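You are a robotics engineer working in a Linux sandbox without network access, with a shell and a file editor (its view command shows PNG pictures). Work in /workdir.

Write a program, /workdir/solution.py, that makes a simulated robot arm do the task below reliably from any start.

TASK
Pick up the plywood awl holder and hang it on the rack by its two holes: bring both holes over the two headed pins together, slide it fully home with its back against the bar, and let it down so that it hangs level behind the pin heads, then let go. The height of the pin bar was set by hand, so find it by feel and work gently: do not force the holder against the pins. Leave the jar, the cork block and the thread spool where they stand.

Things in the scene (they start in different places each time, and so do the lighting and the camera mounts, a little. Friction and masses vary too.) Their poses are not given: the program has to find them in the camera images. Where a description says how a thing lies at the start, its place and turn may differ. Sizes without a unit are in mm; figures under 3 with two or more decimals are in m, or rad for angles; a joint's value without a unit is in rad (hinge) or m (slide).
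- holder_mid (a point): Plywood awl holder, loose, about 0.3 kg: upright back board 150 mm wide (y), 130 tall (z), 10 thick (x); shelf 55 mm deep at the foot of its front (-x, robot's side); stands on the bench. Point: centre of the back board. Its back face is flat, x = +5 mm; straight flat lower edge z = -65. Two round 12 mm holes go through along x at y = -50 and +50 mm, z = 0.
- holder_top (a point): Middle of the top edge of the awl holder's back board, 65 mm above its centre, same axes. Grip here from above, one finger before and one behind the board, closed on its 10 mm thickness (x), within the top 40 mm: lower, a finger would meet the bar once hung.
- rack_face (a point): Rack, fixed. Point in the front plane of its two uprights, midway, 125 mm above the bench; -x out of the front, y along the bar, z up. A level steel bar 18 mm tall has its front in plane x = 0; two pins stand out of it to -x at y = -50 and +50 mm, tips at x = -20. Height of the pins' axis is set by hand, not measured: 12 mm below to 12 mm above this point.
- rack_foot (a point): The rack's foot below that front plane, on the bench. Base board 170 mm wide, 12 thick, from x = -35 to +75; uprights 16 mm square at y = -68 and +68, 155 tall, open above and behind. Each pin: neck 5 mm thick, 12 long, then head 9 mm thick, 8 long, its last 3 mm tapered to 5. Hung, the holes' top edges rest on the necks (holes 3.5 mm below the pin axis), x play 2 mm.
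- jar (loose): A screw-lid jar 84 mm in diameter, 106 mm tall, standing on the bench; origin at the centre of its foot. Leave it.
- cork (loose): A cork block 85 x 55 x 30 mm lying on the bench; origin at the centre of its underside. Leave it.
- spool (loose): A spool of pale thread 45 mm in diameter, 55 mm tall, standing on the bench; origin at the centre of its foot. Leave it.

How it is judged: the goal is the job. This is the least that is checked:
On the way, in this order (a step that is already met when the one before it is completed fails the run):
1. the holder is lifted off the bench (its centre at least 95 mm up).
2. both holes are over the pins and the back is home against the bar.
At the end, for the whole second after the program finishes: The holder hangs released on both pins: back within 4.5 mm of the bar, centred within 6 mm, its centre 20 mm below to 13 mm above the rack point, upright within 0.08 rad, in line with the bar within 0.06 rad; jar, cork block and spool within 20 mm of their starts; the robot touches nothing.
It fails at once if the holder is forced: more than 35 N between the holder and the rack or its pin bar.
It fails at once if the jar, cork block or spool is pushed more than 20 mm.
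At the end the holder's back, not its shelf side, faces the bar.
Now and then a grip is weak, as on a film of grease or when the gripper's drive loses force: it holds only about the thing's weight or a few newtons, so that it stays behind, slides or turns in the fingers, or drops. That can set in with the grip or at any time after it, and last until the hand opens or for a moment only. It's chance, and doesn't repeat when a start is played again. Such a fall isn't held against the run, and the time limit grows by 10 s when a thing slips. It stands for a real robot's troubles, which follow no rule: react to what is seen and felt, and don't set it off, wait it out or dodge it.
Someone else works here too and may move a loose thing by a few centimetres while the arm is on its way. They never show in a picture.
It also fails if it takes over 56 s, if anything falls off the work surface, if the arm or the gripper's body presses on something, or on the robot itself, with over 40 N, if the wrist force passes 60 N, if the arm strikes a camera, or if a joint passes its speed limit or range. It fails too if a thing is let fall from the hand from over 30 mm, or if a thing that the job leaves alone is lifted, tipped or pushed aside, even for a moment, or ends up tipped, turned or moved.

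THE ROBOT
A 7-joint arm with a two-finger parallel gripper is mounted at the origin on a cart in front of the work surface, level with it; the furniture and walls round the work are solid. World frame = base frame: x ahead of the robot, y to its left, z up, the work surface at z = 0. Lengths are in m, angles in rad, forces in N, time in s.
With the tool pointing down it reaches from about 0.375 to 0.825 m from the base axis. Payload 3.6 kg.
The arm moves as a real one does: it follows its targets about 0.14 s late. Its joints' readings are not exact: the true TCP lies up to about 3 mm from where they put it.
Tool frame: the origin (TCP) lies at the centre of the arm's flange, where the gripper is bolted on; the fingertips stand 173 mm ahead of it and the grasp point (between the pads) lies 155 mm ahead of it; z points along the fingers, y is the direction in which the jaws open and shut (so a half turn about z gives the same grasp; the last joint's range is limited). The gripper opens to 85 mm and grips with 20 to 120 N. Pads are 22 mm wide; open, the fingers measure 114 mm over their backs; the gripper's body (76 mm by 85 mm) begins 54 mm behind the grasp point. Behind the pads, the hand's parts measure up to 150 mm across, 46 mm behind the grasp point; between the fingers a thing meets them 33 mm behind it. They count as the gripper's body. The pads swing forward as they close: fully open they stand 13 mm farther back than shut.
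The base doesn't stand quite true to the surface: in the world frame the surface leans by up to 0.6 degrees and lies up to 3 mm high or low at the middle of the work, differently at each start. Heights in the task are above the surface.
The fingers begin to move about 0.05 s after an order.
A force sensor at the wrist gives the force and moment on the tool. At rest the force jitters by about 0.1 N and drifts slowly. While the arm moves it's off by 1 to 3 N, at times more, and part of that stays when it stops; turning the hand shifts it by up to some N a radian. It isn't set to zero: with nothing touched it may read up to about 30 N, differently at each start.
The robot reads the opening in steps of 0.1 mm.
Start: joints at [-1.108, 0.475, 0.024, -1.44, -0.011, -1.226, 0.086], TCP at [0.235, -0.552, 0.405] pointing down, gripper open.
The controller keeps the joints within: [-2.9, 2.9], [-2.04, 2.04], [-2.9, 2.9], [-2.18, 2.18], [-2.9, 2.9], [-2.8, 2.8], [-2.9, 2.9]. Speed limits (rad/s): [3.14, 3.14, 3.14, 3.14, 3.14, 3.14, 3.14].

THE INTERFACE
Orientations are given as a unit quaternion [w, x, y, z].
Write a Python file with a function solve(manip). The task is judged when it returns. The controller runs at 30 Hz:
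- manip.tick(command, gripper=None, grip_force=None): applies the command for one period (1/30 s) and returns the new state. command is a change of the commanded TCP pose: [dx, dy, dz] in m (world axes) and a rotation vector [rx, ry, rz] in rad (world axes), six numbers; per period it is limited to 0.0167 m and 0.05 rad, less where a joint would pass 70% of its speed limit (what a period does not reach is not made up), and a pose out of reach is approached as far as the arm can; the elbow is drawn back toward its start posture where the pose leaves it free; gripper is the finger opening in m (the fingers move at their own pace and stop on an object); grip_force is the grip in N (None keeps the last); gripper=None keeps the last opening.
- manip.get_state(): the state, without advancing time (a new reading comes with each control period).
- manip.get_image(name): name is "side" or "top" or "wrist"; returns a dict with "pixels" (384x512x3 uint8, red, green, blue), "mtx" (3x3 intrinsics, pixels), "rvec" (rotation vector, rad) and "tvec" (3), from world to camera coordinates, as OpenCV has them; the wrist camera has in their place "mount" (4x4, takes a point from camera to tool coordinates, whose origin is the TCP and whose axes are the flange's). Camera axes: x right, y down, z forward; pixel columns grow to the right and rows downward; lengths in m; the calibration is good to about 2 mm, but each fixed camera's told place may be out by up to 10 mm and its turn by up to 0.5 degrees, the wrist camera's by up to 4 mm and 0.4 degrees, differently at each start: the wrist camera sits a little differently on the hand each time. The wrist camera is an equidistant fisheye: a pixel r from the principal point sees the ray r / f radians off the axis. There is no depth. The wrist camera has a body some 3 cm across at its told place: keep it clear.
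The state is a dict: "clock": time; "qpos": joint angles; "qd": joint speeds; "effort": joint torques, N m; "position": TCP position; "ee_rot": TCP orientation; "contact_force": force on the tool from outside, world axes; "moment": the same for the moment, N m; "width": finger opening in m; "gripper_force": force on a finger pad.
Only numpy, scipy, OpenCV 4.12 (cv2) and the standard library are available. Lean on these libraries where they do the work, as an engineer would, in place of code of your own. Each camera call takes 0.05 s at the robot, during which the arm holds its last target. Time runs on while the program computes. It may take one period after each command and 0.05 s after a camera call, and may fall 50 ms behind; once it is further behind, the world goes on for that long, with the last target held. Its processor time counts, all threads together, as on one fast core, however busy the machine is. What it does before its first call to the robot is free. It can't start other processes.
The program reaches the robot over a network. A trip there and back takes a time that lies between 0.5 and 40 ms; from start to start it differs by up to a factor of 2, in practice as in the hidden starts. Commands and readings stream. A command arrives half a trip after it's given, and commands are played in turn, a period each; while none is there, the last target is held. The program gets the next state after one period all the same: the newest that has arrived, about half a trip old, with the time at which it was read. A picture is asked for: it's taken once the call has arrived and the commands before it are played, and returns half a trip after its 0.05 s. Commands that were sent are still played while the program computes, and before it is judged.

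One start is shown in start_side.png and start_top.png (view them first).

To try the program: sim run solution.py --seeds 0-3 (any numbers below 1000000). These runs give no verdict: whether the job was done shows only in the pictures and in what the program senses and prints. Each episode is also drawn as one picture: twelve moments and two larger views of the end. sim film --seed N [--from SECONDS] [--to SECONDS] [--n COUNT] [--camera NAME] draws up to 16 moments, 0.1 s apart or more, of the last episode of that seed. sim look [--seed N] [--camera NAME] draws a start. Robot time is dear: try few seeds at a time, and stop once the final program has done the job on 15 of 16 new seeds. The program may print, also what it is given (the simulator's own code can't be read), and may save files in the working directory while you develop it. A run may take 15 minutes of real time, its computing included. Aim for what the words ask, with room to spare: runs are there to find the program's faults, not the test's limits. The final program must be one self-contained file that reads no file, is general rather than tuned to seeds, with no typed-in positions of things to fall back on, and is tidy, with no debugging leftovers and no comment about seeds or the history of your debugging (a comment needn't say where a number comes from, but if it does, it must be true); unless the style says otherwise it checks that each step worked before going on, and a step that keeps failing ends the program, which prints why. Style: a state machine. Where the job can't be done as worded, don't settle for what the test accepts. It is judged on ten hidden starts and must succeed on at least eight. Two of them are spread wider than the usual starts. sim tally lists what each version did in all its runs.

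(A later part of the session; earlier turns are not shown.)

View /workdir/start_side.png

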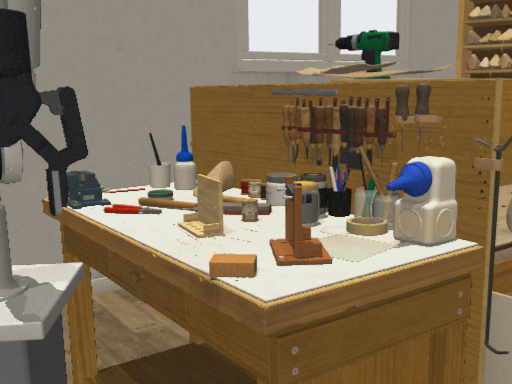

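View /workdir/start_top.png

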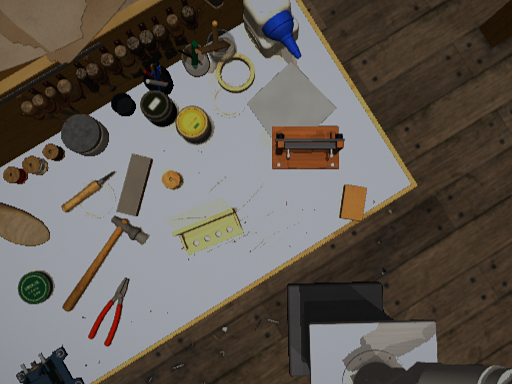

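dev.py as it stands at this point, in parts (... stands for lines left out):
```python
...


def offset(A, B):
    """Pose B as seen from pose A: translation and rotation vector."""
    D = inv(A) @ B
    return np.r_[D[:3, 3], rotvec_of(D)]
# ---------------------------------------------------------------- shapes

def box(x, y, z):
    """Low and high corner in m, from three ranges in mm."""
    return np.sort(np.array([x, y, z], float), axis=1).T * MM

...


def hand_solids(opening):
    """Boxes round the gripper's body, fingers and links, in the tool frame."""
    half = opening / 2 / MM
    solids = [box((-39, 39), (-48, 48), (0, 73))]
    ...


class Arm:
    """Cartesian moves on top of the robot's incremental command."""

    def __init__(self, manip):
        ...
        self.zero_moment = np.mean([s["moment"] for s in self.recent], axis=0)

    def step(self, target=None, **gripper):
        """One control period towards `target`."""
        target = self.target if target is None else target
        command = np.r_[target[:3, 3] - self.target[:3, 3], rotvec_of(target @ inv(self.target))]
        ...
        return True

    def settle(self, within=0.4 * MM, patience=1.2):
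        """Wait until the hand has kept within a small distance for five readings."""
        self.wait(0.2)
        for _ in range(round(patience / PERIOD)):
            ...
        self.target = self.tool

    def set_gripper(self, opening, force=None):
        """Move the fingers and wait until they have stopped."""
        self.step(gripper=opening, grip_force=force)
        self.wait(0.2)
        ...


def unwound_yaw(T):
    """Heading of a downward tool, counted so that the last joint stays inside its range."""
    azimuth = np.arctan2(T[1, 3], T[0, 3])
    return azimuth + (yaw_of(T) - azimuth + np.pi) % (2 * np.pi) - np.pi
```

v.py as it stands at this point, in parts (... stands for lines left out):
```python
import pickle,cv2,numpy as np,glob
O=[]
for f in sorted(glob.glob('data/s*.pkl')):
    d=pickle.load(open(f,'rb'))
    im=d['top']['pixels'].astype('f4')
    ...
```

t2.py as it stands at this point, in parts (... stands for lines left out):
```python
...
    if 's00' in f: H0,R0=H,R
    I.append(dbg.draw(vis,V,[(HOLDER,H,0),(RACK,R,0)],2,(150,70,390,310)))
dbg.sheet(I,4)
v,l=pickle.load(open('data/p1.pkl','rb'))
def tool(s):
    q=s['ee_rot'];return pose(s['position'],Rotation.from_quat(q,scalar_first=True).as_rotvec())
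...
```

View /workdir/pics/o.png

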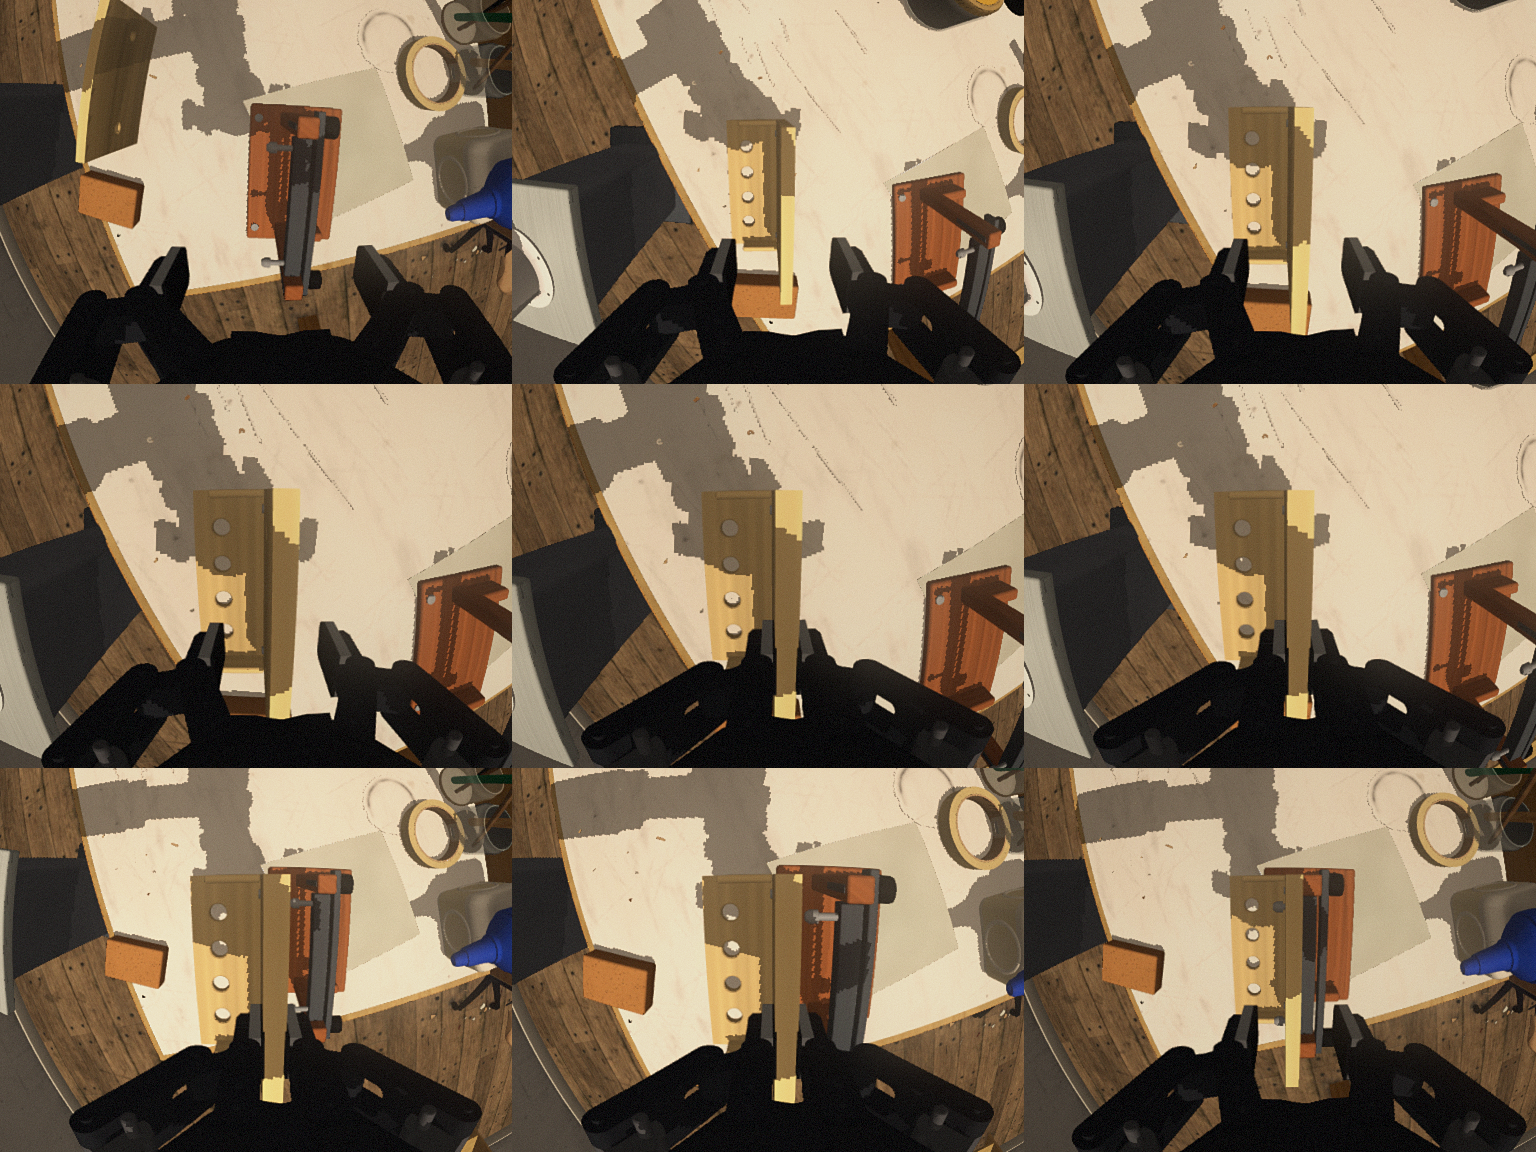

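```bash
cd /workdir; cat > solution.py <<'E'
"""Hang the plywood awl holder on the two pins of the rack.

The top camera finds holder and rack roughly.  The wrist camera then measures the rack, and the
holder in the hand, from nearly the same pose, so that its mounting error cancels.  The height of
the pins is felt with the holder's lower edge, and the holder goes on under force control.

The job is a state machine (class Job): each state checks its own result and names the next.
Lengths are in m, angles in rad, forces in N; poses are 4x4 matrices.
"""
from collections import Counter, deque

import cv2
import numpy as np
from scipy.spatial.transform import Rotation

cv2.setNumThreads(1)

MM = 1e-3
PERIOD = 1 / 30

HALF_HEIGHT = 65 * MM       # from the holder's holes to its top and lower edges
HALF_THICK = 5 * MM
PIN_Y = 50 * MM
PIN_Z = 125 * MM            # middle setting of the pins' axis above the bench
PIN_RANGE = 12 * MM
HEAD_RADIUS = 4.5 * MM
HANG_DROP = 3.5 * MM        # holes below the pins' axis when hung
FINGERTIPS = 173 * MM


# ---------------------------------------------------------------- poses

def pose(xyz=(0, 0, 0), rotvec=(0, 0, 0)):
    T = np.eye(4)
    T[:3, :3] = cv2.Rodrigues(np.array(rotvec, float))[0]
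    T[:3, 3] = xyz
    return T


def inv(T):
    out = np.eye(4)
    out[:3, :3] = T[:3, :3].T
    out[:3, 3] = -T[:3, :3].T @ T[:3, 3]
    return out


def apply(T, points):
    return points @ T[:3, :3].T + T[:3, 3]


def rotvec_of(T):
    return Rotation.from_matrix(T[:3, :3]).as_rotvec()


def offset(A, B):
    """Pose B as seen from pose A: translation and rotation vector."""
    D = inv(A) @ B
    return np.r_[D[:3, 3], rotvec_of(D)]


def yaw_of(T):
    return np.arctan2(T[1, 0], T[0, 0])


def lean_of(T):
    return np.arccos(np.clip(T[2, 2], -1, 1))


def upright(T):
    return pose(T[:3, 3], (0, 0, yaw_of(T)))


def raised(T, dz):
    return pose((0, 0, dz)) @ T


def at_height(T, z):
    return raised(T, z - T[2, 3])


# ---------------------------------------------------------------- shapes

def box(x, y, z):
    """Low and high corner in m, from three ranges in mm."""
    return np.sort(np.array([x, y, z], float), axis=1).T * MM


def grown(solids, margin):
    return solids + np.array([[-margin], [margin]])


def box_edges(solid, step, inset):
    """Points along a box's edges, each with the edge's direction and its two faces' normals."""
    rows = []
    for along in range(3):
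        a, b = (along + 1) % 3, (along + 2) % 3
        lo, hi = solid[0, along] + inset, solid[1, along] - inset
        for side_a, side_b in np.ndindex(2, 2):
            for t in np.linspace(lo, hi, max(4, int((hi - lo) / step))):
                row = np.zeros((4, 3))
                row[0, [along, a, b]] = t, solid[side_a, a], solid[side_b, b]
                row[1, along], row[2, a], row[3, b] = 1, 2 * side_a - 1, 2 * side_b - 1
                rows.append(row)
    return np.array(rows)


def blocked(solids, eye, points):
    """Whether one of the boxes lies between the eye and each point."""
    rays = points - eye
    t = (solids[:, :, None, :] - eye) / np.where(rays == 0, 1e-12, rays)
    enter, leave = t.min(axis=1).max(axis=2), t.max(axis=1).min(axis=2)
    return ((enter < leave) & (leave > 0) & (enter < 0.999)).any(axis=0)


def hand_solids(opening):
    """Boxes round the gripper's body, fingers and links, in the tool frame."""
    half = opening / 2 / MM
    solids = [box((-39, 39), (-48, 48), (0, 73))]
    for s in (-1, 1):
        solids.append(box((-14, 14), (s * (half - 2), s * (half + 16)), (100, 176 - half / 4)))
        solids.append(box((-22, 22), (s * (half / 2 + 8), s * (half + 45)), (60, 132 - half / 4)))
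    return np.array(solids)


class Shape:
    """A thing made of boxes.  The `outlined` ones are matched, the others only hide edges."""

    def __init__(self, colour, outlined, others):
        self.colour = colour
        self.solids = np.array(outlined + others)
        self.edges = np.concatenate([box_edges(s, 5 * MM, 2 * MM) for s in outlined])
        self.hulls = [box_edges(s, 40 * MM, 0)[:, 0] for s in outlined]

    def solids_at(self, lift):
        return self.solids

    def details(self, eye):
        """Further edge points, as rows of position, direction, weight and share of the lift."""
        raise NotImplementedError

    def visible_edges(self, eye, lift):
        """Edge points seen from `eye`: positions, directions, weights and shares of the lift."""
        p, along, n1, n2 = self.edges.transpose(1, 0, 2)
        solids = self.solids_at(lift)
        keep = np.maximum((n1 * (eye - p)).sum(axis=1), (n2 * (eye - p)).sum(axis=1)) > 0
        for out, other in ((n1, n2), (n2, n1)):     # an edge that abuts another box is no outline
            beside = (p + 0.5 * MM * out - 0.1 * MM * other)[:, None]
            keep &= ~((beside > solids[:, 0]) & (beside < solids[:, 1])).all(axis=2).any(axis=1)
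        rows = np.r_[np.c_[p, along, np.ones(len(p)), np.zeros(len(p))][keep],
                     self.details(eye - [0, 0, lift])]
        rows[:, 2] += lift * rows[:, 7]
        rows = rows[~blocked(grown(solids, -0.01 * MM), eye, rows[:, :3])]
        return rows[:, :3], rows[:, 3:6], rows[:, 6], rows[:, 7]


class Holder(Shape):
    """Frame: the centre of the back board."""

    def __init__(self):
        board, shelf = box((-5, 5), (-75, 75), (-65, 65)), box((-60, -5), (-75, 75), (-65, -57))
        cheeks = [box((-46, -5), (s * 67, s * 75.5), (-57, -34)) for s in (-1, 1)]
        super().__init__("ply", [board, shelf], cheeks)
        self.awl_holes = np.array([
            [(-40 + 7 * np.cos(a)) * MM, (y + 7 * np.sin(a)) * MM, -57 * MM,
             -np.sin(a), np.cos(a), 0, 0.7, 0]
            for y in (-45, -15, 15, 45) for a in np.arange(8) * np.pi / 4])

    def details(self, eye):
        return self.awl_holes

    def lowest(self, T):
        """Height of its lowest corner at pose T."""
        return apply(T, np.concatenate(self.hulls))[:, 2].min()


class Rack(Shape):
    """Frame: the rack's foot.  Bar and pins stand `lift` above their middle setting."""

    def __init__(self):
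        base = box((-35, 75), (-85, 85), (0, 12))
        uprights = [box((0, 16), (s * 60, s * 76), (12, 155)) for s in (-1, 1)]
        braces = [box((16, 58), (s * 62, s * 74), (12, 44)) for s in (-1, 1)]
        bar = [box((0, 14), (-60, 60), (116, 134)), box((16, 22), (-80, 80), (108, 142))]
        knobs = [box((22, 36), (s * 57, s * 79), (114, 136)) for s in (-1, 1)]
        super().__init__("red", [base] + uprights, braces + bar + knobs)
        self.lifted = slice(-len(bar + knobs), None)

    def solids_at(self, lift):
        solids = self.solids.copy()
        solids[self.lifted, :, 2] += lift
        return solids

    def details(self, eye):
        """The pins' outlines and the bar's front edge."""
        rows = []
        for y in (-PIN_Y, PIN_Y):
            root = np.array([0, y, PIN_Z])
            side = np.cross([1, 0, 0], root - eye)
            side /= np.linalg.norm(side)
            for x, radius in ((-3, 2.5), (-5, 2.5), (-7, 2.5), (-9, 2.5), (-14, 4.5), (-15.5, 4.5)):
                rows += [[*(root + ([x, 0, 0] + s * radius * side) * MM), 1, 0, 0, 2, 1] for s in (-1, 1)]
        edge_z = PIN_Z + np.copysign(9 * MM, eye[0])
        rows += [[0, y, edge_z, 0, 1, 0, 1, 1] for y in np.linspace(-42, 42, 18) * MM]
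        return np.array(rows)


HOLDER, RACK = Holder(), Rack()


# ---------------------------------------------------------------- pictures

def sample_image(image, pixels):
    pixels = pixels.astype(np.float32)
    return cv2.remap(image, pixels[..., 0], pixels[..., 1], cv2.INTER_LINEAR,
                     borderMode=cv2.BORDER_REPLICATE)


class View:
    """A picture with its camera's pose, and its colours relative to the white bench."""

    def __init__(self, shot, tool, opening):
        self.K = shot["mtx"]
        self.fisheye = "mount" in shot
        self.tool = tool
        self.occluders = [(tool, hand_solids(opening))]
        if self.fisheye:
            self.to_camera = inv(tool @ shot["mount"])
        else:
            self.to_camera = pose(np.ravel(shot["tvec"]), np.ravel(shot["rvec"]))
        self.centre = inv(self.to_camera)[:3, 3]
        self.rgb = cv2.GaussianBlur(shot["pixels"].astype(np.float32), (0, 0), 0.7)
        sample = self.rgb[::6, ::6].reshape(-1, 3)
        least = sample.min(axis=1)
        white = np.median(sample[least >= np.percentile(least, 85)], axis=0)
        self.log = cv2.log(self.rgb + 8) - np.log(white + 8)
        red, green, blue = cv2.split(self.log)
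        yellowness, redness = green - blue, red - green
        self.dark = red < -1.75
        self.masks = {"ply": (yellowness > 0.17) & (redness < 0.38) & ~self.dark,
                      "red": (yellowness > 0.12) & (redness > 0.40),
                      "bench": (np.abs(yellowness) < 0.17) & (np.abs(redness) < 0.2) & (red > -1.2)}

    def project(self, points):
        p = apply(self.to_camera, points)
        if self.fisheye:
            r = np.maximum(np.hypot(p[..., 0], p[..., 1]), 1e-9)
            scale = np.arctan2(r, p[..., 2]) / r
        else:
            scale = 1 / p[..., 2]
        return p[..., :2] * scale[..., None] * np.diag(self.K)[:2] + self.K[:2, 2]

    def in_sight(self, points):
        """Whether world points are inside the picture and not hidden."""
        pixels = self.project(points)
        seen = ((pixels > 4) & (pixels < np.array(self.rgb.shape[1::-1]) - 5)).all(axis=1)
        for frame, solids in self.occluders:
            seen &= ~blocked(solids, apply(inv(frame), self.centre), apply(inv(frame), points))
        return seen

    def bench_region(self):
        """Mask of the bench top with all that stands on it."""
        contours = cv2.findContours(self.masks["bench"].astype(np.uint8), cv2.RETR_EXTERNAL,
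                                    cv2.CHAIN_APPROX_SIMPLE)[0]
        region = np.zeros(self.dark.shape, np.uint8)
        if contours:
            cv2.fillConvexPoly(region, cv2.convexHull(max(contours, key=cv2.contourArea)), 1)
        return region > 0


# ---------------------------------------------------------------- matching shapes to pictures

ON_BENCH = np.array([[1, 0, 0, 0, 0, 0], [0, 1, 0, 0, 0, 0], [0, 0, 0, 0, 0, 12.0]])
ANY_WAY = np.diag([1, 1, 1, 10, 10, 12.0])
STANDING = [10 * MM, 10 * MM, 5 * MM, 0.008, 0.008, 0.05]   # spreads of a Fit's prior
TUMBLED = [10 * MM, 10 * MM, 10 * MM, 0.1, 0.1, 0.1]
GRIPPED = [4 * MM, 4 * MM, 4 * MM, 0.01, 0.008, 0.008]
SLIPPING = [4 * MM, 10 * MM, 10 * MM, 0.1, 0.02, 0.01]
KNOWN = [2 * MM, 2 * MM, 2 * MM, 0.002, 0.002, 0.003]
GOOD_SUPPORT = 0.55


class Silhouette:
    """Rough matching: how well a shape covers the pixels of its colour."""

    def __init__(self, view, shape):
        self.view, self.shape = view, shape
        self.vote = np.where(view.masks[shape.colour], 1, -1).astype(np.float32)
        self.vote[view.dark | ((self.vote > 0) & ~view.bench_region())] = 0

    def score(self, T):
        hulls = [self.view.project(apply(T, h)) for h in self.shape.hulls]
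        every = np.maximum(np.concatenate(hulls), 0).astype(int)
        lo, hi = every.min(axis=0), every.max(axis=0) + 2
        vote = self.vote[lo[1]:hi[1], lo[0]:hi[0]]
        if vote.size == 0:
            return 0.0
        cover = np.zeros(vote.shape, np.uint8)
        for h in hulls:
            cv2.fillConvexPoly(cover, cv2.convexHull(((h - lo) * 8).astype(np.int32)), 1, shift=3)
        return cv2.mean(vote, cover)[0] * cv2.countNonZero(cover)

    def climb(self, T, axes=ON_BENCH, step=16 * MM, least=1 * MM):
        """Pattern search along the rows of `axes`: world shifts, and turns about T's origin."""
        best = self.score(T)
        for _ in range(40):
            before = best
            for axis in axes:
                for move in (step * axis, -step * axis):
                    trial = pose(rotvec=move[3:]) @ T
                    trial[:3, 3] = T[:3, 3] + move[:3]
                    score = self.score(trial)
                    if score > best:
                        T, best = trial, score
                        break
            if best == before:
                step /= 2
                if step < least:
                    break
        return T


def edge_offsets(view, pixels, normals, window):
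    """Distance along each normal to the likeliest edge, and its contrast.

    A change of hue counts for more than one of brightness, which may be a shadow's edge."""
    s = np.arange(-window - 1.5, window + 1.6, 0.5)
    line = pixels[:, None] + s[:, None] * normals[:, None]
    log, rgb = sample_image(view.log, line), sample_image(view.rgb, line)
    jump = log[:, 5:-1] - log[:, 1:-5]
    shade = jump.mean(axis=2)
    contrast = np.linalg.norm(jump - shade[..., None], axis=2) + 0.15 * np.abs(shade)
    slope = np.linalg.norm(rgb[:, 3:-1] - rgb[:, 1:-3], axis=2)
    left, mid, right = slope[:, :-2], slope[:, 1:-1], slope[:, 2:]
    s = s[3:-3]
    contrast *= (mid >= left) & (mid > right)
    best = (np.minimum(contrast, 0.3) * np.exp(-0.5 * (s / window) ** 2)).argmax(axis=1)
    i = np.arange(len(pixels)), best
    shift = 0.25 * (left[i] - right[i]) / np.minimum(left[i] - 2 * mid[i] + right[i], -1e-6)
    return s[best] + np.clip(shift, -0.25, 0.25), contrast[i]


class Fit:
    """Fine matching: a shape's pose (and the rack's lift) from its edges in a view.

    `spread` says how far it may lie from `prior`, along and about its own axes.
    `support` is the share of its visible edges that were found where the pose puts them."""

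    def __init__(self, view, shape, prior, spread, lift=0.0, windows=(6, 4, 2.5, 1.5, 1.5)):
        x = np.r_[np.zeros(6), lift]
        stiffness = np.diag(1 / np.r_[spread, PIN_RANGE] ** 2)
        for window in windows:
            J, miss, weight = self.observe(view, shape, prior, x, window)
            step = np.zeros(7)
            for scale in np.geomspace(window / 2, max(0.4, window / 6), 5):
                w = 2 * weight / (1 + ((miss - J @ step) / scale) ** 2) ** 2
                step = np.linalg.solve((J.T * w) @ J + stiffness, (J.T * w) @ miss - stiffness @ x)
            x = x + step
        self.pose = prior @ pose(x[:3], x[3:6])
        self.lift = x[6]
        self.support = np.sum((np.abs(miss - J @ step) < 0.9) & (weight > 0)) / max(len(miss), 60)

    @staticmethod
    def observe(view, shape, prior, x, window):
        """Jacobian, distance in pixels to the edge found, and weight of each visible edge point."""
        T = prior @ pose(x[:3], x[3:6])
        p, along, weight, lifts = shape.visible_edges(apply(inv(T), view.centre), x[6])
        pixels = view.project(apply(T, p))
        tangent = view.project(apply(T, p + MM * along)) - pixels
        length = np.linalg.norm(tangent, axis=1)
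        keep = view.in_sight(apply(T, p)) & (length > 0.2 * length.max(initial=0) * 0.75)
        if not keep.any():
            return np.zeros((1, 7)), np.zeros(1), np.zeros(1)
        p, lifts, weight, pixels = p[keep], lifts[keep], weight[keep], pixels[keep]
        normals = tangent[keep, ::-1] * [1, -1] / length[keep, None]
        miss, contrast = edge_offsets(view, pixels, normals, window)
        J = np.empty((len(p), 7))
        for k, d in enumerate(np.eye(7) * 1e-5):
            nudged = prior @ pose(x[:3] + d[:3], x[3:6] + d[3:6])
            moved = view.project(apply(nudged, p + np.outer(lifts, [0, 0, d[6]])))
            J[:, k] = ((moved - pixels) * normals).sum(axis=1) / 1e-5
        return J, miss, weight * (contrast > 0.04)


def best_fit(fits):
    return max(fits, key=lambda fit: fit.support)


def find_from_above(view, shape, height):
    """Pose of a shape that stands within reach and faces the robot, or None."""
    cell = 5 * MM
    grid = np.stack(np.meshgrid(np.arange(0.1, 1.0, cell), np.arange(-0.9, 0.9, cell), [0.01],
                                indexing="ij"), axis=-1)[:, :, 0]
    plan = sample_image(view.masks[shape.colour].astype(np.float32), view.project(grid))
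    in_reach = np.abs(np.linalg.norm(grid[..., :2], axis=2) - 0.6) < 0.3
    corners = np.concatenate(shape.hulls)[:, :2]
    half = np.ptp(corners, axis=0) / 2
    middle = corners.min(axis=0) + half
    span = np.stack(np.meshgrid(*[np.arange(-26, 27) * cell] * 2, indexing="ij"), axis=-1)
    peaks = []
    for yaw in np.arange(-7, 8) * np.pi / 15:
        beyond = (np.abs(span @ pose(rotvec=(0, 0, yaw))[:2, :2]) - half).max(axis=2)
        inside, rim = beyond < 0, (beyond > 6 * MM) & (beyond < 24 * MM)
        match = cv2.filter2D(plan, -1, inside / inside.sum() - rim / rim.sum()) * in_reach
        at = np.unravel_index(match.argmax(), match.shape)
        peaks.append((match[at], *grid[at][:2], yaw))
    quality, x, y, yaw = max(peaks)
    if quality < 0.4:
        return None
    start = pose((x, y, height), (0, 0, yaw)) @ pose((*-middle, 0))
    return Silhouette(view, shape).climb(start, step=8 * MM, least=2 * MM)


def search_holder(view, near):
    """The holder somewhere round the point `near`: standing, on its back or on its face."""
    matcher = Silhouette(view, HOLDER)
    candidates = []
    for pitch in (0, np.pi / 2, -np.pi / 2 - np.arctan(55 / 130)):
        rest = pose(rotvec=(0, pitch, 0))
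        starts = [pose((near[0] + dx, near[1] + dy, -HOLDER.lowest(rest)), (0, 0, yaw)) @ rest
                  for dx in np.arange(-3, 3) * 0.045 for dy in np.arange(-2, 3) * 0.045
                  for yaw in np.arange(8) * np.pi / 4]
        for start in sorted(starts, key=matcher.score)[-6:]:
            candidates.append(matcher.climb(start, least=2 * MM))
    fits = []
    for T in sorted(candidates, key=matcher.score)[-8:]:
        fits += [Fit(view, HOLDER, start, TUMBLED) for start in (T, matcher.climb(T, ANY_WAY, 8 * MM))]
    return max(fits, key=lambda fit: fit.support * max(matcher.score(fit.pose), 0))


# ---------------------------------------------------------------- the arm

class Dropped(Exception):
    """The fingers have closed on nothing."""


class GiveUp(Exception):
    """The job cannot go on."""


def unwound_yaw(T):
    """Heading of a downward tool, counted so that the last joint stays inside its range."""
    azimuth = np.arctan2(T[1, 3], T[0, 3])
    return azimuth + (yaw_of(T) - azimuth + np.pi) % (2 * np.pi) - np.pi


class Arm:
    """Cartesian moves on top of the robot's incremental command."""

    def __init__(self, manip):
        self.manip = manip
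        self.state = manip.get_state()
        self.recent = deque([self.state], maxlen=5)
        self.target = self.tool
        self.holding = False
        self.tare()

    @property
    def tool(self):
        rotation = Rotation.from_quat(np.roll(self.state["ee_rot"], -1))
        return pose(self.state["position"], rotation.as_rotvec())

    @property
    def force(self):
        return self.state["contact_force"] - self.zero_force

    def tare(self):
        self.zero_force = np.mean([s["contact_force"] for s in self.recent], axis=0)

    def step(self, target=None, **gripper):
        """One control period towards `target`."""
        target = self.target if target is None else target
        command = np.r_[target[:3, 3] - self.target[:3, 3], rotvec_of(target @ inv(self.target))]
        self.target = target
        self.state = self.manip.tick(command, **gripper)
        self.recent.append(self.state)
        if self.holding and self.state["width"] < 4 * MM:
            self.holding = False
            raise Dropped

    def wait(self, seconds):
        for _ in range(round(seconds / PERIOD)):
            self.step()

    def path(self, goal, speed, ramp):
        """Targets, one a period, along a straight line with smooth ends."""
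        start = self.target
        shift = goal[:3, 3] - start[:3, 3]
        turn = unwound_yaw(goal) - unwound_yaw(start)
        tilt = rotvec_of(pose(rotvec=(0, 0, -turn)) @ goal @ inv(start))
        cruise = max(np.linalg.norm(shift) / speed, np.hypot(turn, np.linalg.norm(tilt)) / 1.35)
        rate = np.convolve(np.ones(int(cruise / PERIOD) + 1), np.hanning(round(ramp / PERIOD) + 2)[1:-1])
        for share in np.cumsum(rate) / rate.sum():
            T = pose(rotvec=(0, 0, share * turn)) @ pose(rotvec=share * tilt) @ start
            T[:3, 3] = start[:3, 3] + share * shift
            yield T

    def move(self, goal, speed=0.3, ramp=0.4, limit=15.0):
        """Go to `goal`; but stop, and return False, once the force has changed by `limit`."""
        before = self.force
        for T in self.path(goal, speed, ramp):
            self.step(T)
            if np.linalg.norm(self.force - before) > limit:
                self.halt()
                return False
        return True

    def halt(self):
        """Take back the lead that the target has over the arm."""
        for T in self.path(self.tool, 0.45, PERIOD):
            self.step(T)

    def settle(self, within=0.4 * MM):
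        """Wait until the hand has kept within a small distance for five readings."""
        self.wait(0.2)
        for _ in range(36):
            if np.ptp([s["position"] for s in self.recent], axis=0).max() < within:
                return
            self.step()

    def resync(self):
        """At rest and touching nothing, the measured pose is the one commanded."""
        self.target = self.tool

    def set_gripper(self, opening, force=None):
        """Move the fingers and wait until they have stopped."""
        self.step(gripper=opening, grip_force=force)
        self.wait(0.2)
        for _ in range(45):
            if np.ptp([s["width"] for s in self.recent]) < 0.25 * MM:
                return
            self.step()

    def look(self, camera="wrist"):
        shot = self.manip.get_image(camera)
        self.state = self.manip.get_state()
        return View(shot, self.tool, self.state["width"])


# ---------------------------------------------------------------- the job

GRIP_DEPTH = 34 * MM        # fingertips below the holder's top edge
GRASP = pose((0, 0, HALF_HEIGHT - GRIP_DEPTH + FINGERTIPS), np.pi * np.array([1, 1, 0]) / np.sqrt(2))
GRIP_FORCE = 90.0
OPENING = 50 * MM
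HOVER = GRIP_DEPTH + 28 * MM
RACK_VIEW_Z = 0.385
SEARCH_Z = 0.47

# Places of the holder at the rack: x of its back face, z of its holes.
CLEAR_X = -31 * MM          # in front of the pins' tips
FEEL_X = -7 * MM            # lower edge over the heads, back clear of the uprights
EDGE_ON_HEADS = HALF_HEIGHT + HEAD_RADIUS
OVER_PINS_Z = PIN_Z + PIN_RANGE + EDGE_ON_HEADS + 8 * MM

MAX_TRIES = 4


class Job:
    """Each state is a method that returns the next state, or None when the job is done."""

    def __init__(self, manip):
        self.arm = Arm(manip)
        self.failures = Counter()
        self.overview = None    # the top view at the start
        self.rack = None        # pose of the rack's foot
        self.lift = 0.0         # the bar's setting as seen: only says where to slow down
        self.pin_z = None       # the pins' height as felt
        self.holder = None      # pose of the holder when last seen out of the hand
        self.home = None        # where it stood at first
        self.in_hand = None     # its pose in the tool frame
        self.nudge = np.zeros(3)

    def run(self):
        state = self.survey
        while state:
            try:
                state = state()
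            except Dropped:
                self.holder = self.held
                state = self.retry(self.find_fallen, "the holder fell out of the hand")

    def say(self, text):
        print(f"{self.arm.state['clock']:5.1f} s  {text}")

    def retry(self, state, why):
        self.failures[why] += 1
        if self.failures[why] >= MAX_TRIES:
            raise GiveUp(f"{why}, {MAX_TRIES} times")
        self.say(f"{why}; next: {state.__name__}")
        return state

    # ---- helpers

    @property
    def held(self):
        """Pose of the holder in the hand."""
        return self.arm.tool @ self.in_hand

    @property
    def place(self):
        """The held holder in the rack's frame: x of its back face, y and z of its centre."""
        return apply(inv(self.rack) @ self.held, np.array([HALF_THICK, 0, 0]))

    @property
    def load(self):
        """Force on the hand in the rack's axes."""
        return self.arm.force @ self.rack[:3, :3]

    def tool_for(self, x, y, z):
        """The tool pose that puts the holder at this place, square to the rack."""
        return self.rack @ pose((x - HALF_THICK, y, z)) @ inv(self.in_hand)

    def creep(self, velocity):
        """One period at a velocity given in the rack's axes."""
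        self.arm.step(pose(self.rack[:3, :3] @ velocity * PERIOD) @ self.arm.target)

    def travel(self, goal, speed=0.3, ramp=0.4):
        if not self.arm.move(goal, speed, ramp):
            raise GiveUp("the hand met something on its way")

    def check_grip(self, view):
        """Measure the holder in the hand.  Returns "firm", "shifted" or "failing"."""
        expected = view.tool @ self.in_hand
        fit = Fit(view, HOLDER, expected, GRIPPED)
        change = offset(expected, fit.pose)
        self.say(f"DBG grip {change * 1e3} {fit.support:.2f} {self.arm.state['gripper_force']:.0f}")
        if fit.support > GOOD_SUPPORT and np.abs(change[1:3]).max() < 2 * MM and abs(change[3]) < 0.015:
            return "firm"
        pads = view.tool @ pose((0, 0, FINGERTIPS - GRIP_DEPTH / 2)) @ pose(rotvec=rotvec_of(self.in_hand))
        fit = best_fit(Fit(view, HOLDER, pads @ pose(rotvec=(roll, 0, 0)) @ inv(pads) @ raised(expected, -sag),
                           SLIPPING) for sag in np.arange(4) * 9 * MM for roll in (0, -0.1, 0.1, -0.2, 0.2))
        self.say(f"DBG regrip {offset(expected, fit.pose) * 1e3} {fit.support:.2f}")
        if fit.support < GOOD_SUPPORT:
            return "failing"
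        self.in_hand = inv(view.tool) @ fit.pose
        _, side, up, roll, _, _ = offset(np.eye(4), GRASP @ self.in_hand)
        self.say(f"the holder has slipped: {-up / MM:.0f} mm down, turned {roll:.2f} rad")
        return "shifted" if up > -16 * MM and abs(roll) < 0.15 else "failing"

    def grip_holds(self):
        """Whether the holder sits still in the hand; a shift that has ended is allowed for."""
        verdict = self.check_grip(self.arm.look())
        if verdict == "shifted":
            self.arm.wait(0.2)
            verdict = self.check_grip(self.arm.look())
        return verdict == "firm"

    # ---- finding things

    def survey(self):
        self.overview = self.arm.look("top")
        self.holder = find_from_above(self.overview, HOLDER, HALF_HEIGHT)
        self.rack = find_from_above(self.overview, RACK, 0.0)
        if self.holder is None or self.rack is None:
            return self.retry(self.survey, "holder or rack not found in the top view")
        return self.measure_rack

    def measure_rack(self):
        arm = self.arm
        self.travel(at_height(upright(self.rack) @ pose((-12 * MM, -10 * MM, 0)) @ GRASP, RACK_VIEW_Z), 0.45)
        arm.settle()
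        view = arm.look()
        arm.resync()
        rough = Silhouette(view, RACK).climb(upright(self.rack), step=8 * MM)
        fit = best_fit(Fit(view, RACK, rough, STANDING, lift) for lift in (-8 * MM, 0, 8 * MM))
        self.say(f"DBG rack {offset(np.eye(4), fit.pose) * 1e3} {fit.lift * 1e3:.1f} {fit.support:.2f}")
        if fit.support < GOOD_SUPPORT:
            self.rack = rough
            return self.retry(self.measure_rack, "the rack's edges were not found")
        self.rack, self.lift = fit.pose, np.clip(fit.lift, -PIN_RANGE, PIN_RANGE)
        arm.step(gripper=OPENING)
        return self.approach

    def see_holder(self):
        """Update the pose of the holder under the hand.  Returns whether it was found."""
        view = self.arm.look()
        if lean_of(self.holder) > 0.04:
            fit = Fit(view, HOLDER, self.holder, TUMBLED)
        else:
            fit = Fit(view, HOLDER, Silhouette(view, HOLDER).climb(upright(self.holder)), STANDING)
        self.say(f"DBG holder {offset(np.eye(4), fit.pose) * 1e3} {fit.support:.2f}")
        if fit.support > GOOD_SUPPORT:
            self.holder = fit.pose
        return fit.support > GOOD_SUPPORT

    def grasp_pose(self, above=0.0):
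        holder = upright(self.holder) if lean_of(self.holder) < 0.04 else self.holder
        return holder @ pose((0, 0, above)) @ GRASP

    def approach(self):
        """Hover over the holder until it is seen right under the hand: it may have been moved."""
        self.travel(self.grasp_pose(HOVER))
        self.arm.settle(1 * MM)
        if not self.see_holder():
            return self.retry(self.find_fallen, "the holder is not where it was")
        error = offset(self.arm.tool, self.grasp_pose(HOVER))
        if np.abs(error[:2]).max() > 20 * MM or abs(error[1]) > 12 * MM or abs(error[5]) > 0.15:
            return self.retry(self.approach, "the holder is not under the hand")
        return self.grasp

    def find_fallen(self):
        """Look for the holder from high up, after it has fallen or gone missing."""
        arm = self.arm
        arm.halt()
        arm.step(gripper=0.085)
        self.travel(at_height(arm.target, max(arm.target[2, 3], RACK_VIEW_Z)))
        spot = pose(self.holder[:3, 3], (0, 0, yaw_of(self.rack))) @ pose((-0.03, -0.04, 0))
        self.travel(at_height(spot @ GRASP, SEARCH_Z))
        arm.settle(1 * MM)
        fit = search_holder(arm.look(), self.holder[:3, 3])
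        self.say(f"DBG fallen {offset(np.eye(4), fit.pose) * 1e3} {fit.support:.2f}")
        if fit.support < 0.4:
            return self.retry(self.find_fallen, "the holder was not found")
        self.holder = fit.pose
        if lean_of(self.holder) > 0.5:
            raise GiveUp("the holder has toppled over")
        arm.step(gripper=OPENING)
        return self.approach

    # ---- picking up

    def grasp(self):
        arm = self.arm
        reached = arm.move(self.grasp_pose(), 0.1, 0.3, limit=6.0)
        arm.settle(1 * MM)
        if reached and self.see_holder():
            error = np.abs(offset(arm.tool, self.grasp_pose()))
            if error[:3].max() < 6 * MM and error[5] < 0.06:
                arm.set_gripper(0.0, GRIP_FORCE)
                view = arm.look()
                fit = Fit(view, HOLDER, view.tool @ inv(GRASP), GRIPPED)
                self.say(f"DBG in hand {offset(view.tool @ inv(GRASP), fit.pose) * 1e3} {fit.support:.2f}")
                if 7 * MM < arm.state["width"] < 13 * MM and fit.support > GOOD_SUPPORT:
                    self.in_hand = inv(view.tool) @ fit.pose
                    arm.holding = True
                    return self.lift_off
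                arm.set_gripper(OPENING)
        self.travel(arm.target @ pose((0, 0, -HOVER)), 0.15)
        return self.retry(self.approach, "the fingers did not get hold of the board")

    def lift_off(self):
        arm = self.arm
        if self.home is None:
            self.home = upright(self.holder)
        self.travel(raised(arm.target, 15 * MM), 0.1, 0.25)
        arm.settle(2 * MM)
        if self.check_grip(arm.look()) != "firm":
            return self.retry(self.set_down, "the holder did not come up with the hand")
        return self.carry

    def carry(self):
        """Up over everything on the bench, and across to the front of the rack."""
        goal = self.tool_for(CLEAR_X - 8 * MM, 0, OVER_PINS_Z)
        self.travel(at_height(self.arm.target, goal[2, 3] + 12 * MM), 0.3, 0.3)
        self.travel(goal, 0.3)
        self.arm.settle(2 * MM)
        if not self.grip_holds():
            return self.retry(self.take_back, "the grip is failing")
        return self.feel_pins

    def take_back(self):
        """Bring the holder over a free place on the bench, to grip it afresh."""
        arm = self.arm
        self.travel(self.tool_for(-55 * MM, 0, self.place[2]), 0.1, 0.3)
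        footprint = np.stack(np.meshgrid(np.arange(-125, -45, 4), np.arange(-90, 91, 4), [10]), axis=-1)
        points = apply(self.rack, footprint[:, :, 0] * MM)
        bare = sample_image(self.overview.masks["bench"].astype(np.float32), self.overview.project(points))
        vacated = (np.abs(apply(inv(self.home), points)[..., :2] + [27 * MM, 0]) < [55 * MM, 100 * MM]).all(axis=2)
        if np.mean((bare > 0.5) | vacated) < 0.98:
            self.travel(self.tool_for(-55 * MM, 0, OVER_PINS_Z + 12 * MM), 0.2)
            self.travel(at_height(self.home @ inv(self.in_hand), arm.target[2, 3]), 0.2)
        return self.set_down

    def set_down(self):
        """Lower the holder until the bench carries it, and let go."""
        arm = self.arm
        gap = HOLDER.lowest(arm.target @ self.in_hand)
        if gap > 25 * MM:
            arm.move(raised(arm.target, 20 * MM - gap), 0.12, 0.3, limit=5.0)
            arm.settle(1 * MM)
            self.check_grip(arm.look())
        gap = HOLDER.lowest(arm.target @ self.in_hand)
        arm.move(raised(arm.target, -max(gap, 0) - 7 * MM), 0.015, 0.1, limit=5.0)
        if HOLDER.lowest(self.held) > 20 * MM:
            raise GiveUp("something is in the way of setting the holder down")
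        self.holder = at_height(upright(self.held), HALF_HEIGHT)
        arm.holding = False
        arm.set_gripper(OPENING)
        self.travel(raised(arm.target, 45 * MM), 0.15, 0.3)
        return self.approach

    # ---- hanging up

    def feel_pins(self):
        """Find the pins' height by lowering the holder's lower edge onto their heads."""
        arm = self.arm
        if not arm.move(self.tool_for(FEEL_X, 0, OVER_PINS_Z), 0.08, 0.25, limit=6.0):
            return self.retry(self.back_off, "the holder bumped on its way over the pins")
        arm.wait(0.25)
        arm.tare()
        likely = PIN_Z + self.lift + EDGE_ON_HEADS
        while self.load[2] < 1.8:
            z = self.place[2]
            if z < PIN_Z - PIN_RANGE + EDGE_ON_HEADS - 6 * MM:
                return self.retry(self.back_off, "the pins were not felt")
            self.creep([0, 0, -np.clip(2.0 * (z - likely - 2 * MM), 6 * MM, 22 * MM)])
        touch = self.place[2]
        self.say(f"DBG touch {(touch - likely) * 1e3:.1f} {self.place * 1e3} {self.load}")
        arm.move(self.tool_for(FEEL_X, 0, touch + 7 * MM), 0.1, 0.1)
        for _ in range(15):
            if self.place[2] < touch + 1.5 * MM:
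                arm.step()
        if abs(touch - likely) > 6 * MM:
            self.lift = np.clip(touch - EDGE_ON_HEADS - PIN_Z, -PIN_RANGE, PIN_RANGE)
            return self.retry(self.back_off, "the touch came far from where the pins were seen")
        self.pin_z = touch - EDGE_ON_HEADS
        self.say(f"pins felt {(self.pin_z - PIN_Z) / MM:+.1f} mm from their middle setting")
        self.travel(self.tool_for(CLEAR_X - 2 * MM, 0, touch + 5 * MM), 0.12, 0.25)
        return self.line_up

    def back_off(self):
        """Away from the pins and up, to feel for them again."""
        _, y, z = self.place
        self.travel(self.tool_for(CLEAR_X - 8 * MM, y, z), 0.05, 0.2)
        self.arm.settle(1 * MM)
        if not self.grip_holds():
            return self.retry(self.take_back, "the grip is failing")
        self.travel(self.tool_for(CLEAR_X - 8 * MM, 0, OVER_PINS_Z), 0.15, 0.3)
        return self.feel_pins

    def line_up(self):
        """Holes in front of the pins, checked with both holder and rack in one picture."""
        arm = self.arm
        self.travel(self.tool_for(CLEAR_X, 0, self.pin_z), 0.15, 0.3)
        arm.settle(0.6 * MM)
        view = arm.look()
        verdict = self.check_grip(view)
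        if verdict == "failing":
            return self.retry(self.take_back, "the grip is failing")
        if verdict == "shifted":
            if not self.grip_holds():
                return self.retry(self.take_back, "the grip is failing")
            return self.retry(self.line_up, "the holder has shifted in the hand")
        view.occluders.append((view.tool @ self.in_hand, grown(HOLDER.solids, 1.5 * MM)))
        fit = Fit(view, RACK, self.rack, KNOWN, self.pin_z - PIN_Z, windows=(3, 2, 1.5))
        pins = pose((0, 0, self.pin_z))
        sideways = offset(self.rack @ pins, fit.pose @ pins)[1]
        self.say(f"DBG rack again {offset(self.rack @ pins, fit.pose @ pins) * 1e3} {fit.support:.2f} {self.place * 1e3}")
        if fit.support > GOOD_SUPPORT:
            self.rack = self.rack @ pose((0, sideways, 0))
        arm.tare()
        self.travel(self.tool_for(*(self.nudge + [CLEAR_X + 3 * MM, 0, self.pin_z])), 0.02, PERIOD)
        return self.slide_home

    def slide_home(self):
        """Push gently towards the bar, giving way to what the pins' tapers ask for."""
        arm = self.arm
        given = np.zeros(2)
        progress = deque(maxlen=18)
        for _ in range(round(7 / PERIOD)):
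            x, load = self.place[0], self.load
            push = -load[0]
            if push > 2.5 and x > -3 * MM:
                self.say(f"DBG home {self.place * 1e3} {load} {given * 1e3}")
                return self.let_down
            progress.append(x)
            stuck = len(progress) == progress.maxlen and x - progress[0] < 0.4 * MM and push > 2.5
            if stuck or x > 4 * MM or np.linalg.norm(load) > 15:
                break
            speed = 12 * MM if x < -4.5 * MM else 5 * MM
            give = 2 * MM * (load[1:] - np.clip(load[1:], -1, 1))
            give = (np.clip(given + give * PERIOD, -4 * MM, 4 * MM) - given) / PERIOD
            given += give * PERIOD
            self.creep([speed * np.clip(1.25 - push / 4, -1, 1), *give])
        self.say(f"DBG stuck {self.place * 1e3} {load} {given * 1e3}")
        self.nudge[1:] = np.clip(self.nudge[1:] + given / 2, -2.5 * MM, 2.5 * MM)
        _, y, z = self.place
        arm.move(self.tool_for(CLEAR_X, y, z), 0.02, 0.1)
        again = self.line_up if self.failures["the holder did not slide home"] % 2 == 0 else self.back_off
        return self.retry(again, "the holder did not slide home")

    def let_down(self):
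        """Lower the holder along the bar until the pins' necks carry it."""
        start = self.place[2]
        for _ in range(round(3 / PERIOD)):
            push, _, carried = self.load * [-1, 1, 1]
            if carried > 3.0 + 0.8 * max(push, 0):
                self.say(f"DBG seated {self.place * 1e3} {(self.place[2] - self.pin_z) * 1e3:.1f} {self.load}")
                self.arm.halt()
                return self.release
            if self.place[2] < start - 12 * MM:
                break
            self.creep([np.clip(1.0 * MM * (1.5 - push), -4 * MM, 1 * MM), 0, -5 * MM])
        return self.retry(self.back_off, "the pins did not take the holder's weight")

    def release(self):
        arm = self.arm
        self.holder = self.held
        arm.holding = False
        arm.set_gripper(36 * MM)
        self.travel(raised(arm.target, 55 * MM), 0.12, 0.3)
        arm.settle(1 * MM)
        return self.verify

    def verify(self):
        """See that the holder hangs level behind the heads."""
        view = self.arm.look()
        fit = Fit(view, HOLDER, self.holder, [5 * MM, 4 * MM, 4 * MM, 0.03, 0.05, 0.03])
        hung = self.rack @ pose((-HALF_THICK, 0, self.pin_z - HANG_DROP))
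        error = offset(hung, fit.pose)
        self.say(f"DBG hung {error * 1e3} {fit.support:.2f}")
        if fit.support > 0.4 and (np.abs(error) < [3.5 * MM, 5 * MM, 6 * MM, 0.05, 0.07, 0.05]).all():
            self.say("the holder hangs on both pins")
            return None
        raise GiveUp("the holder does not hang as it should")


def solve(manip):
    np.set_printoptions(precision=1, suppress=True, linewidth=200)  # DBG
    job = Job(manip)
    try:
        job.run()
    except GiveUp as why:
        job.say(f"giving up: {why}")
E
cat > mk.sh <<'E'
(cat solution.py; cat $2 /dev/null; echo "TAG='$1'"; cat devwrap.py) > dev.py
E
cat > t3.py <<'E'
from solution import *
import solution as m,dbg,pickle,glob,time
np.set_printoptions(precision=1,suppress=True,linewidth=200)
d=lambda T:offset(np.eye(4),T)*1e3
def tool(s): return pose(s['position'],Rotation.from_quat(s['ee_rot'],scalar_first=True).as_rotvec())
for f in sorted(glob.glob('data/s*.pkl')):
    D=pickle.load(open(f,'rb'));V=View(D['top'],tool(D['state']),.085)
    print(d(find_from_above(V,HOLDER,.065)),d(find_from_above(V,RACK,0)))
v,l=pickle.load(open('data/p1.pkl','rb'));I=[]
for a,s in v:
    V=View(a,tool(s),s['width']);t=time.process_time()
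    f=search_holder(V,[.6,.2]);print(d(f.pose),f.support,time.process_time()-t)
    I.append(cv2.cvtColor((Silhouette(V,HOLDER).vote*127+128).astype('u1'),8))
log,shots=pickle.load(open('data/a_29046.pkl','rb'))
for n,a,s in shots[1:7]:
    V=View(a,tool(s),s['width']);I.append(cv2.cvtColor((Silhouette(V,HOLDER).vote*127+128).astype('u1'),8))
dbg.sheet(I,4)
E
python3 t3.py
```

View /workdir/pics/o.png

```text
[544.5 252.   65.    0.    0.  -48. ] [ 684.4  174.2    0.     0.     0.  -305.4]
[350.1 366.2  65.    0.    0.  442.9] [ 692.4  146.2    0.     0.     0.  -305.4]
[436.9 208.7  65.    0.    0.  113.4] [630.4 148.8   0.    0.    0.  305.4]
[480.5 291.   65.    0.    0.  -48. ] [605. 136.   0.   0.   0.  96.]
[469.9 401.7  65.    0.    0.  113.4] [ 542.4  229.2    0.     0.     0.  -305.4]
[401.1 274.2  65.    0.    0.  466.9] [ 610.4  244.2    0.     0.     0.  -161.4]
[ 520.2  209.8   65.     0.     0.  -580.3] [667. 185.   0.   0.   0. -96.]
[ 507.9  244.3   65.     0.     0.  -233.4] [ 605.4  239.2    0.     0.     0.  -185.4]
[ 413.9  268.3   65.     0.     0.  -137.4] [629.4 129.8   0.    0.    0.  161.4]
[ 492.9  334.3   65.     0.     0.  -185.4] [622.4 134.8   0.    0.    0.  161.4]
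[413.9 305.7  65.    0.    0.  185.4] [ 641.4   99.2    0.     0.     0.  -209.4]
[ 489.2  238.8   65.     0.     0.  -724.3] [ 629.4  144.2    0.     0.     0.  -305.4]
[539.1 249.5  66.5   5.3   8.  -30.2] 0.8478260869565217 0.3875510480000002
[539.8 248.7  66.6   4.1   0.2 -29. ] 0.9724137931034482 0.3484345379999998
[540.7 249.8  66.4   3.1   7.9 -30. ] 0.8666666666666667 0.36948471299999985
[540.9 250.6  65.4   2.9  13.8 -30.5] 0.8202247191011236 0.36654434199999963
[541.9 249.3  66.4  -3.1   7.6 -31.7] 0.8251748251748252 0.39465804299999974
[540.6 248.8  66.5   1.4   7.4 -29.9] 0.7978142076502732 0.37644560000000027
```

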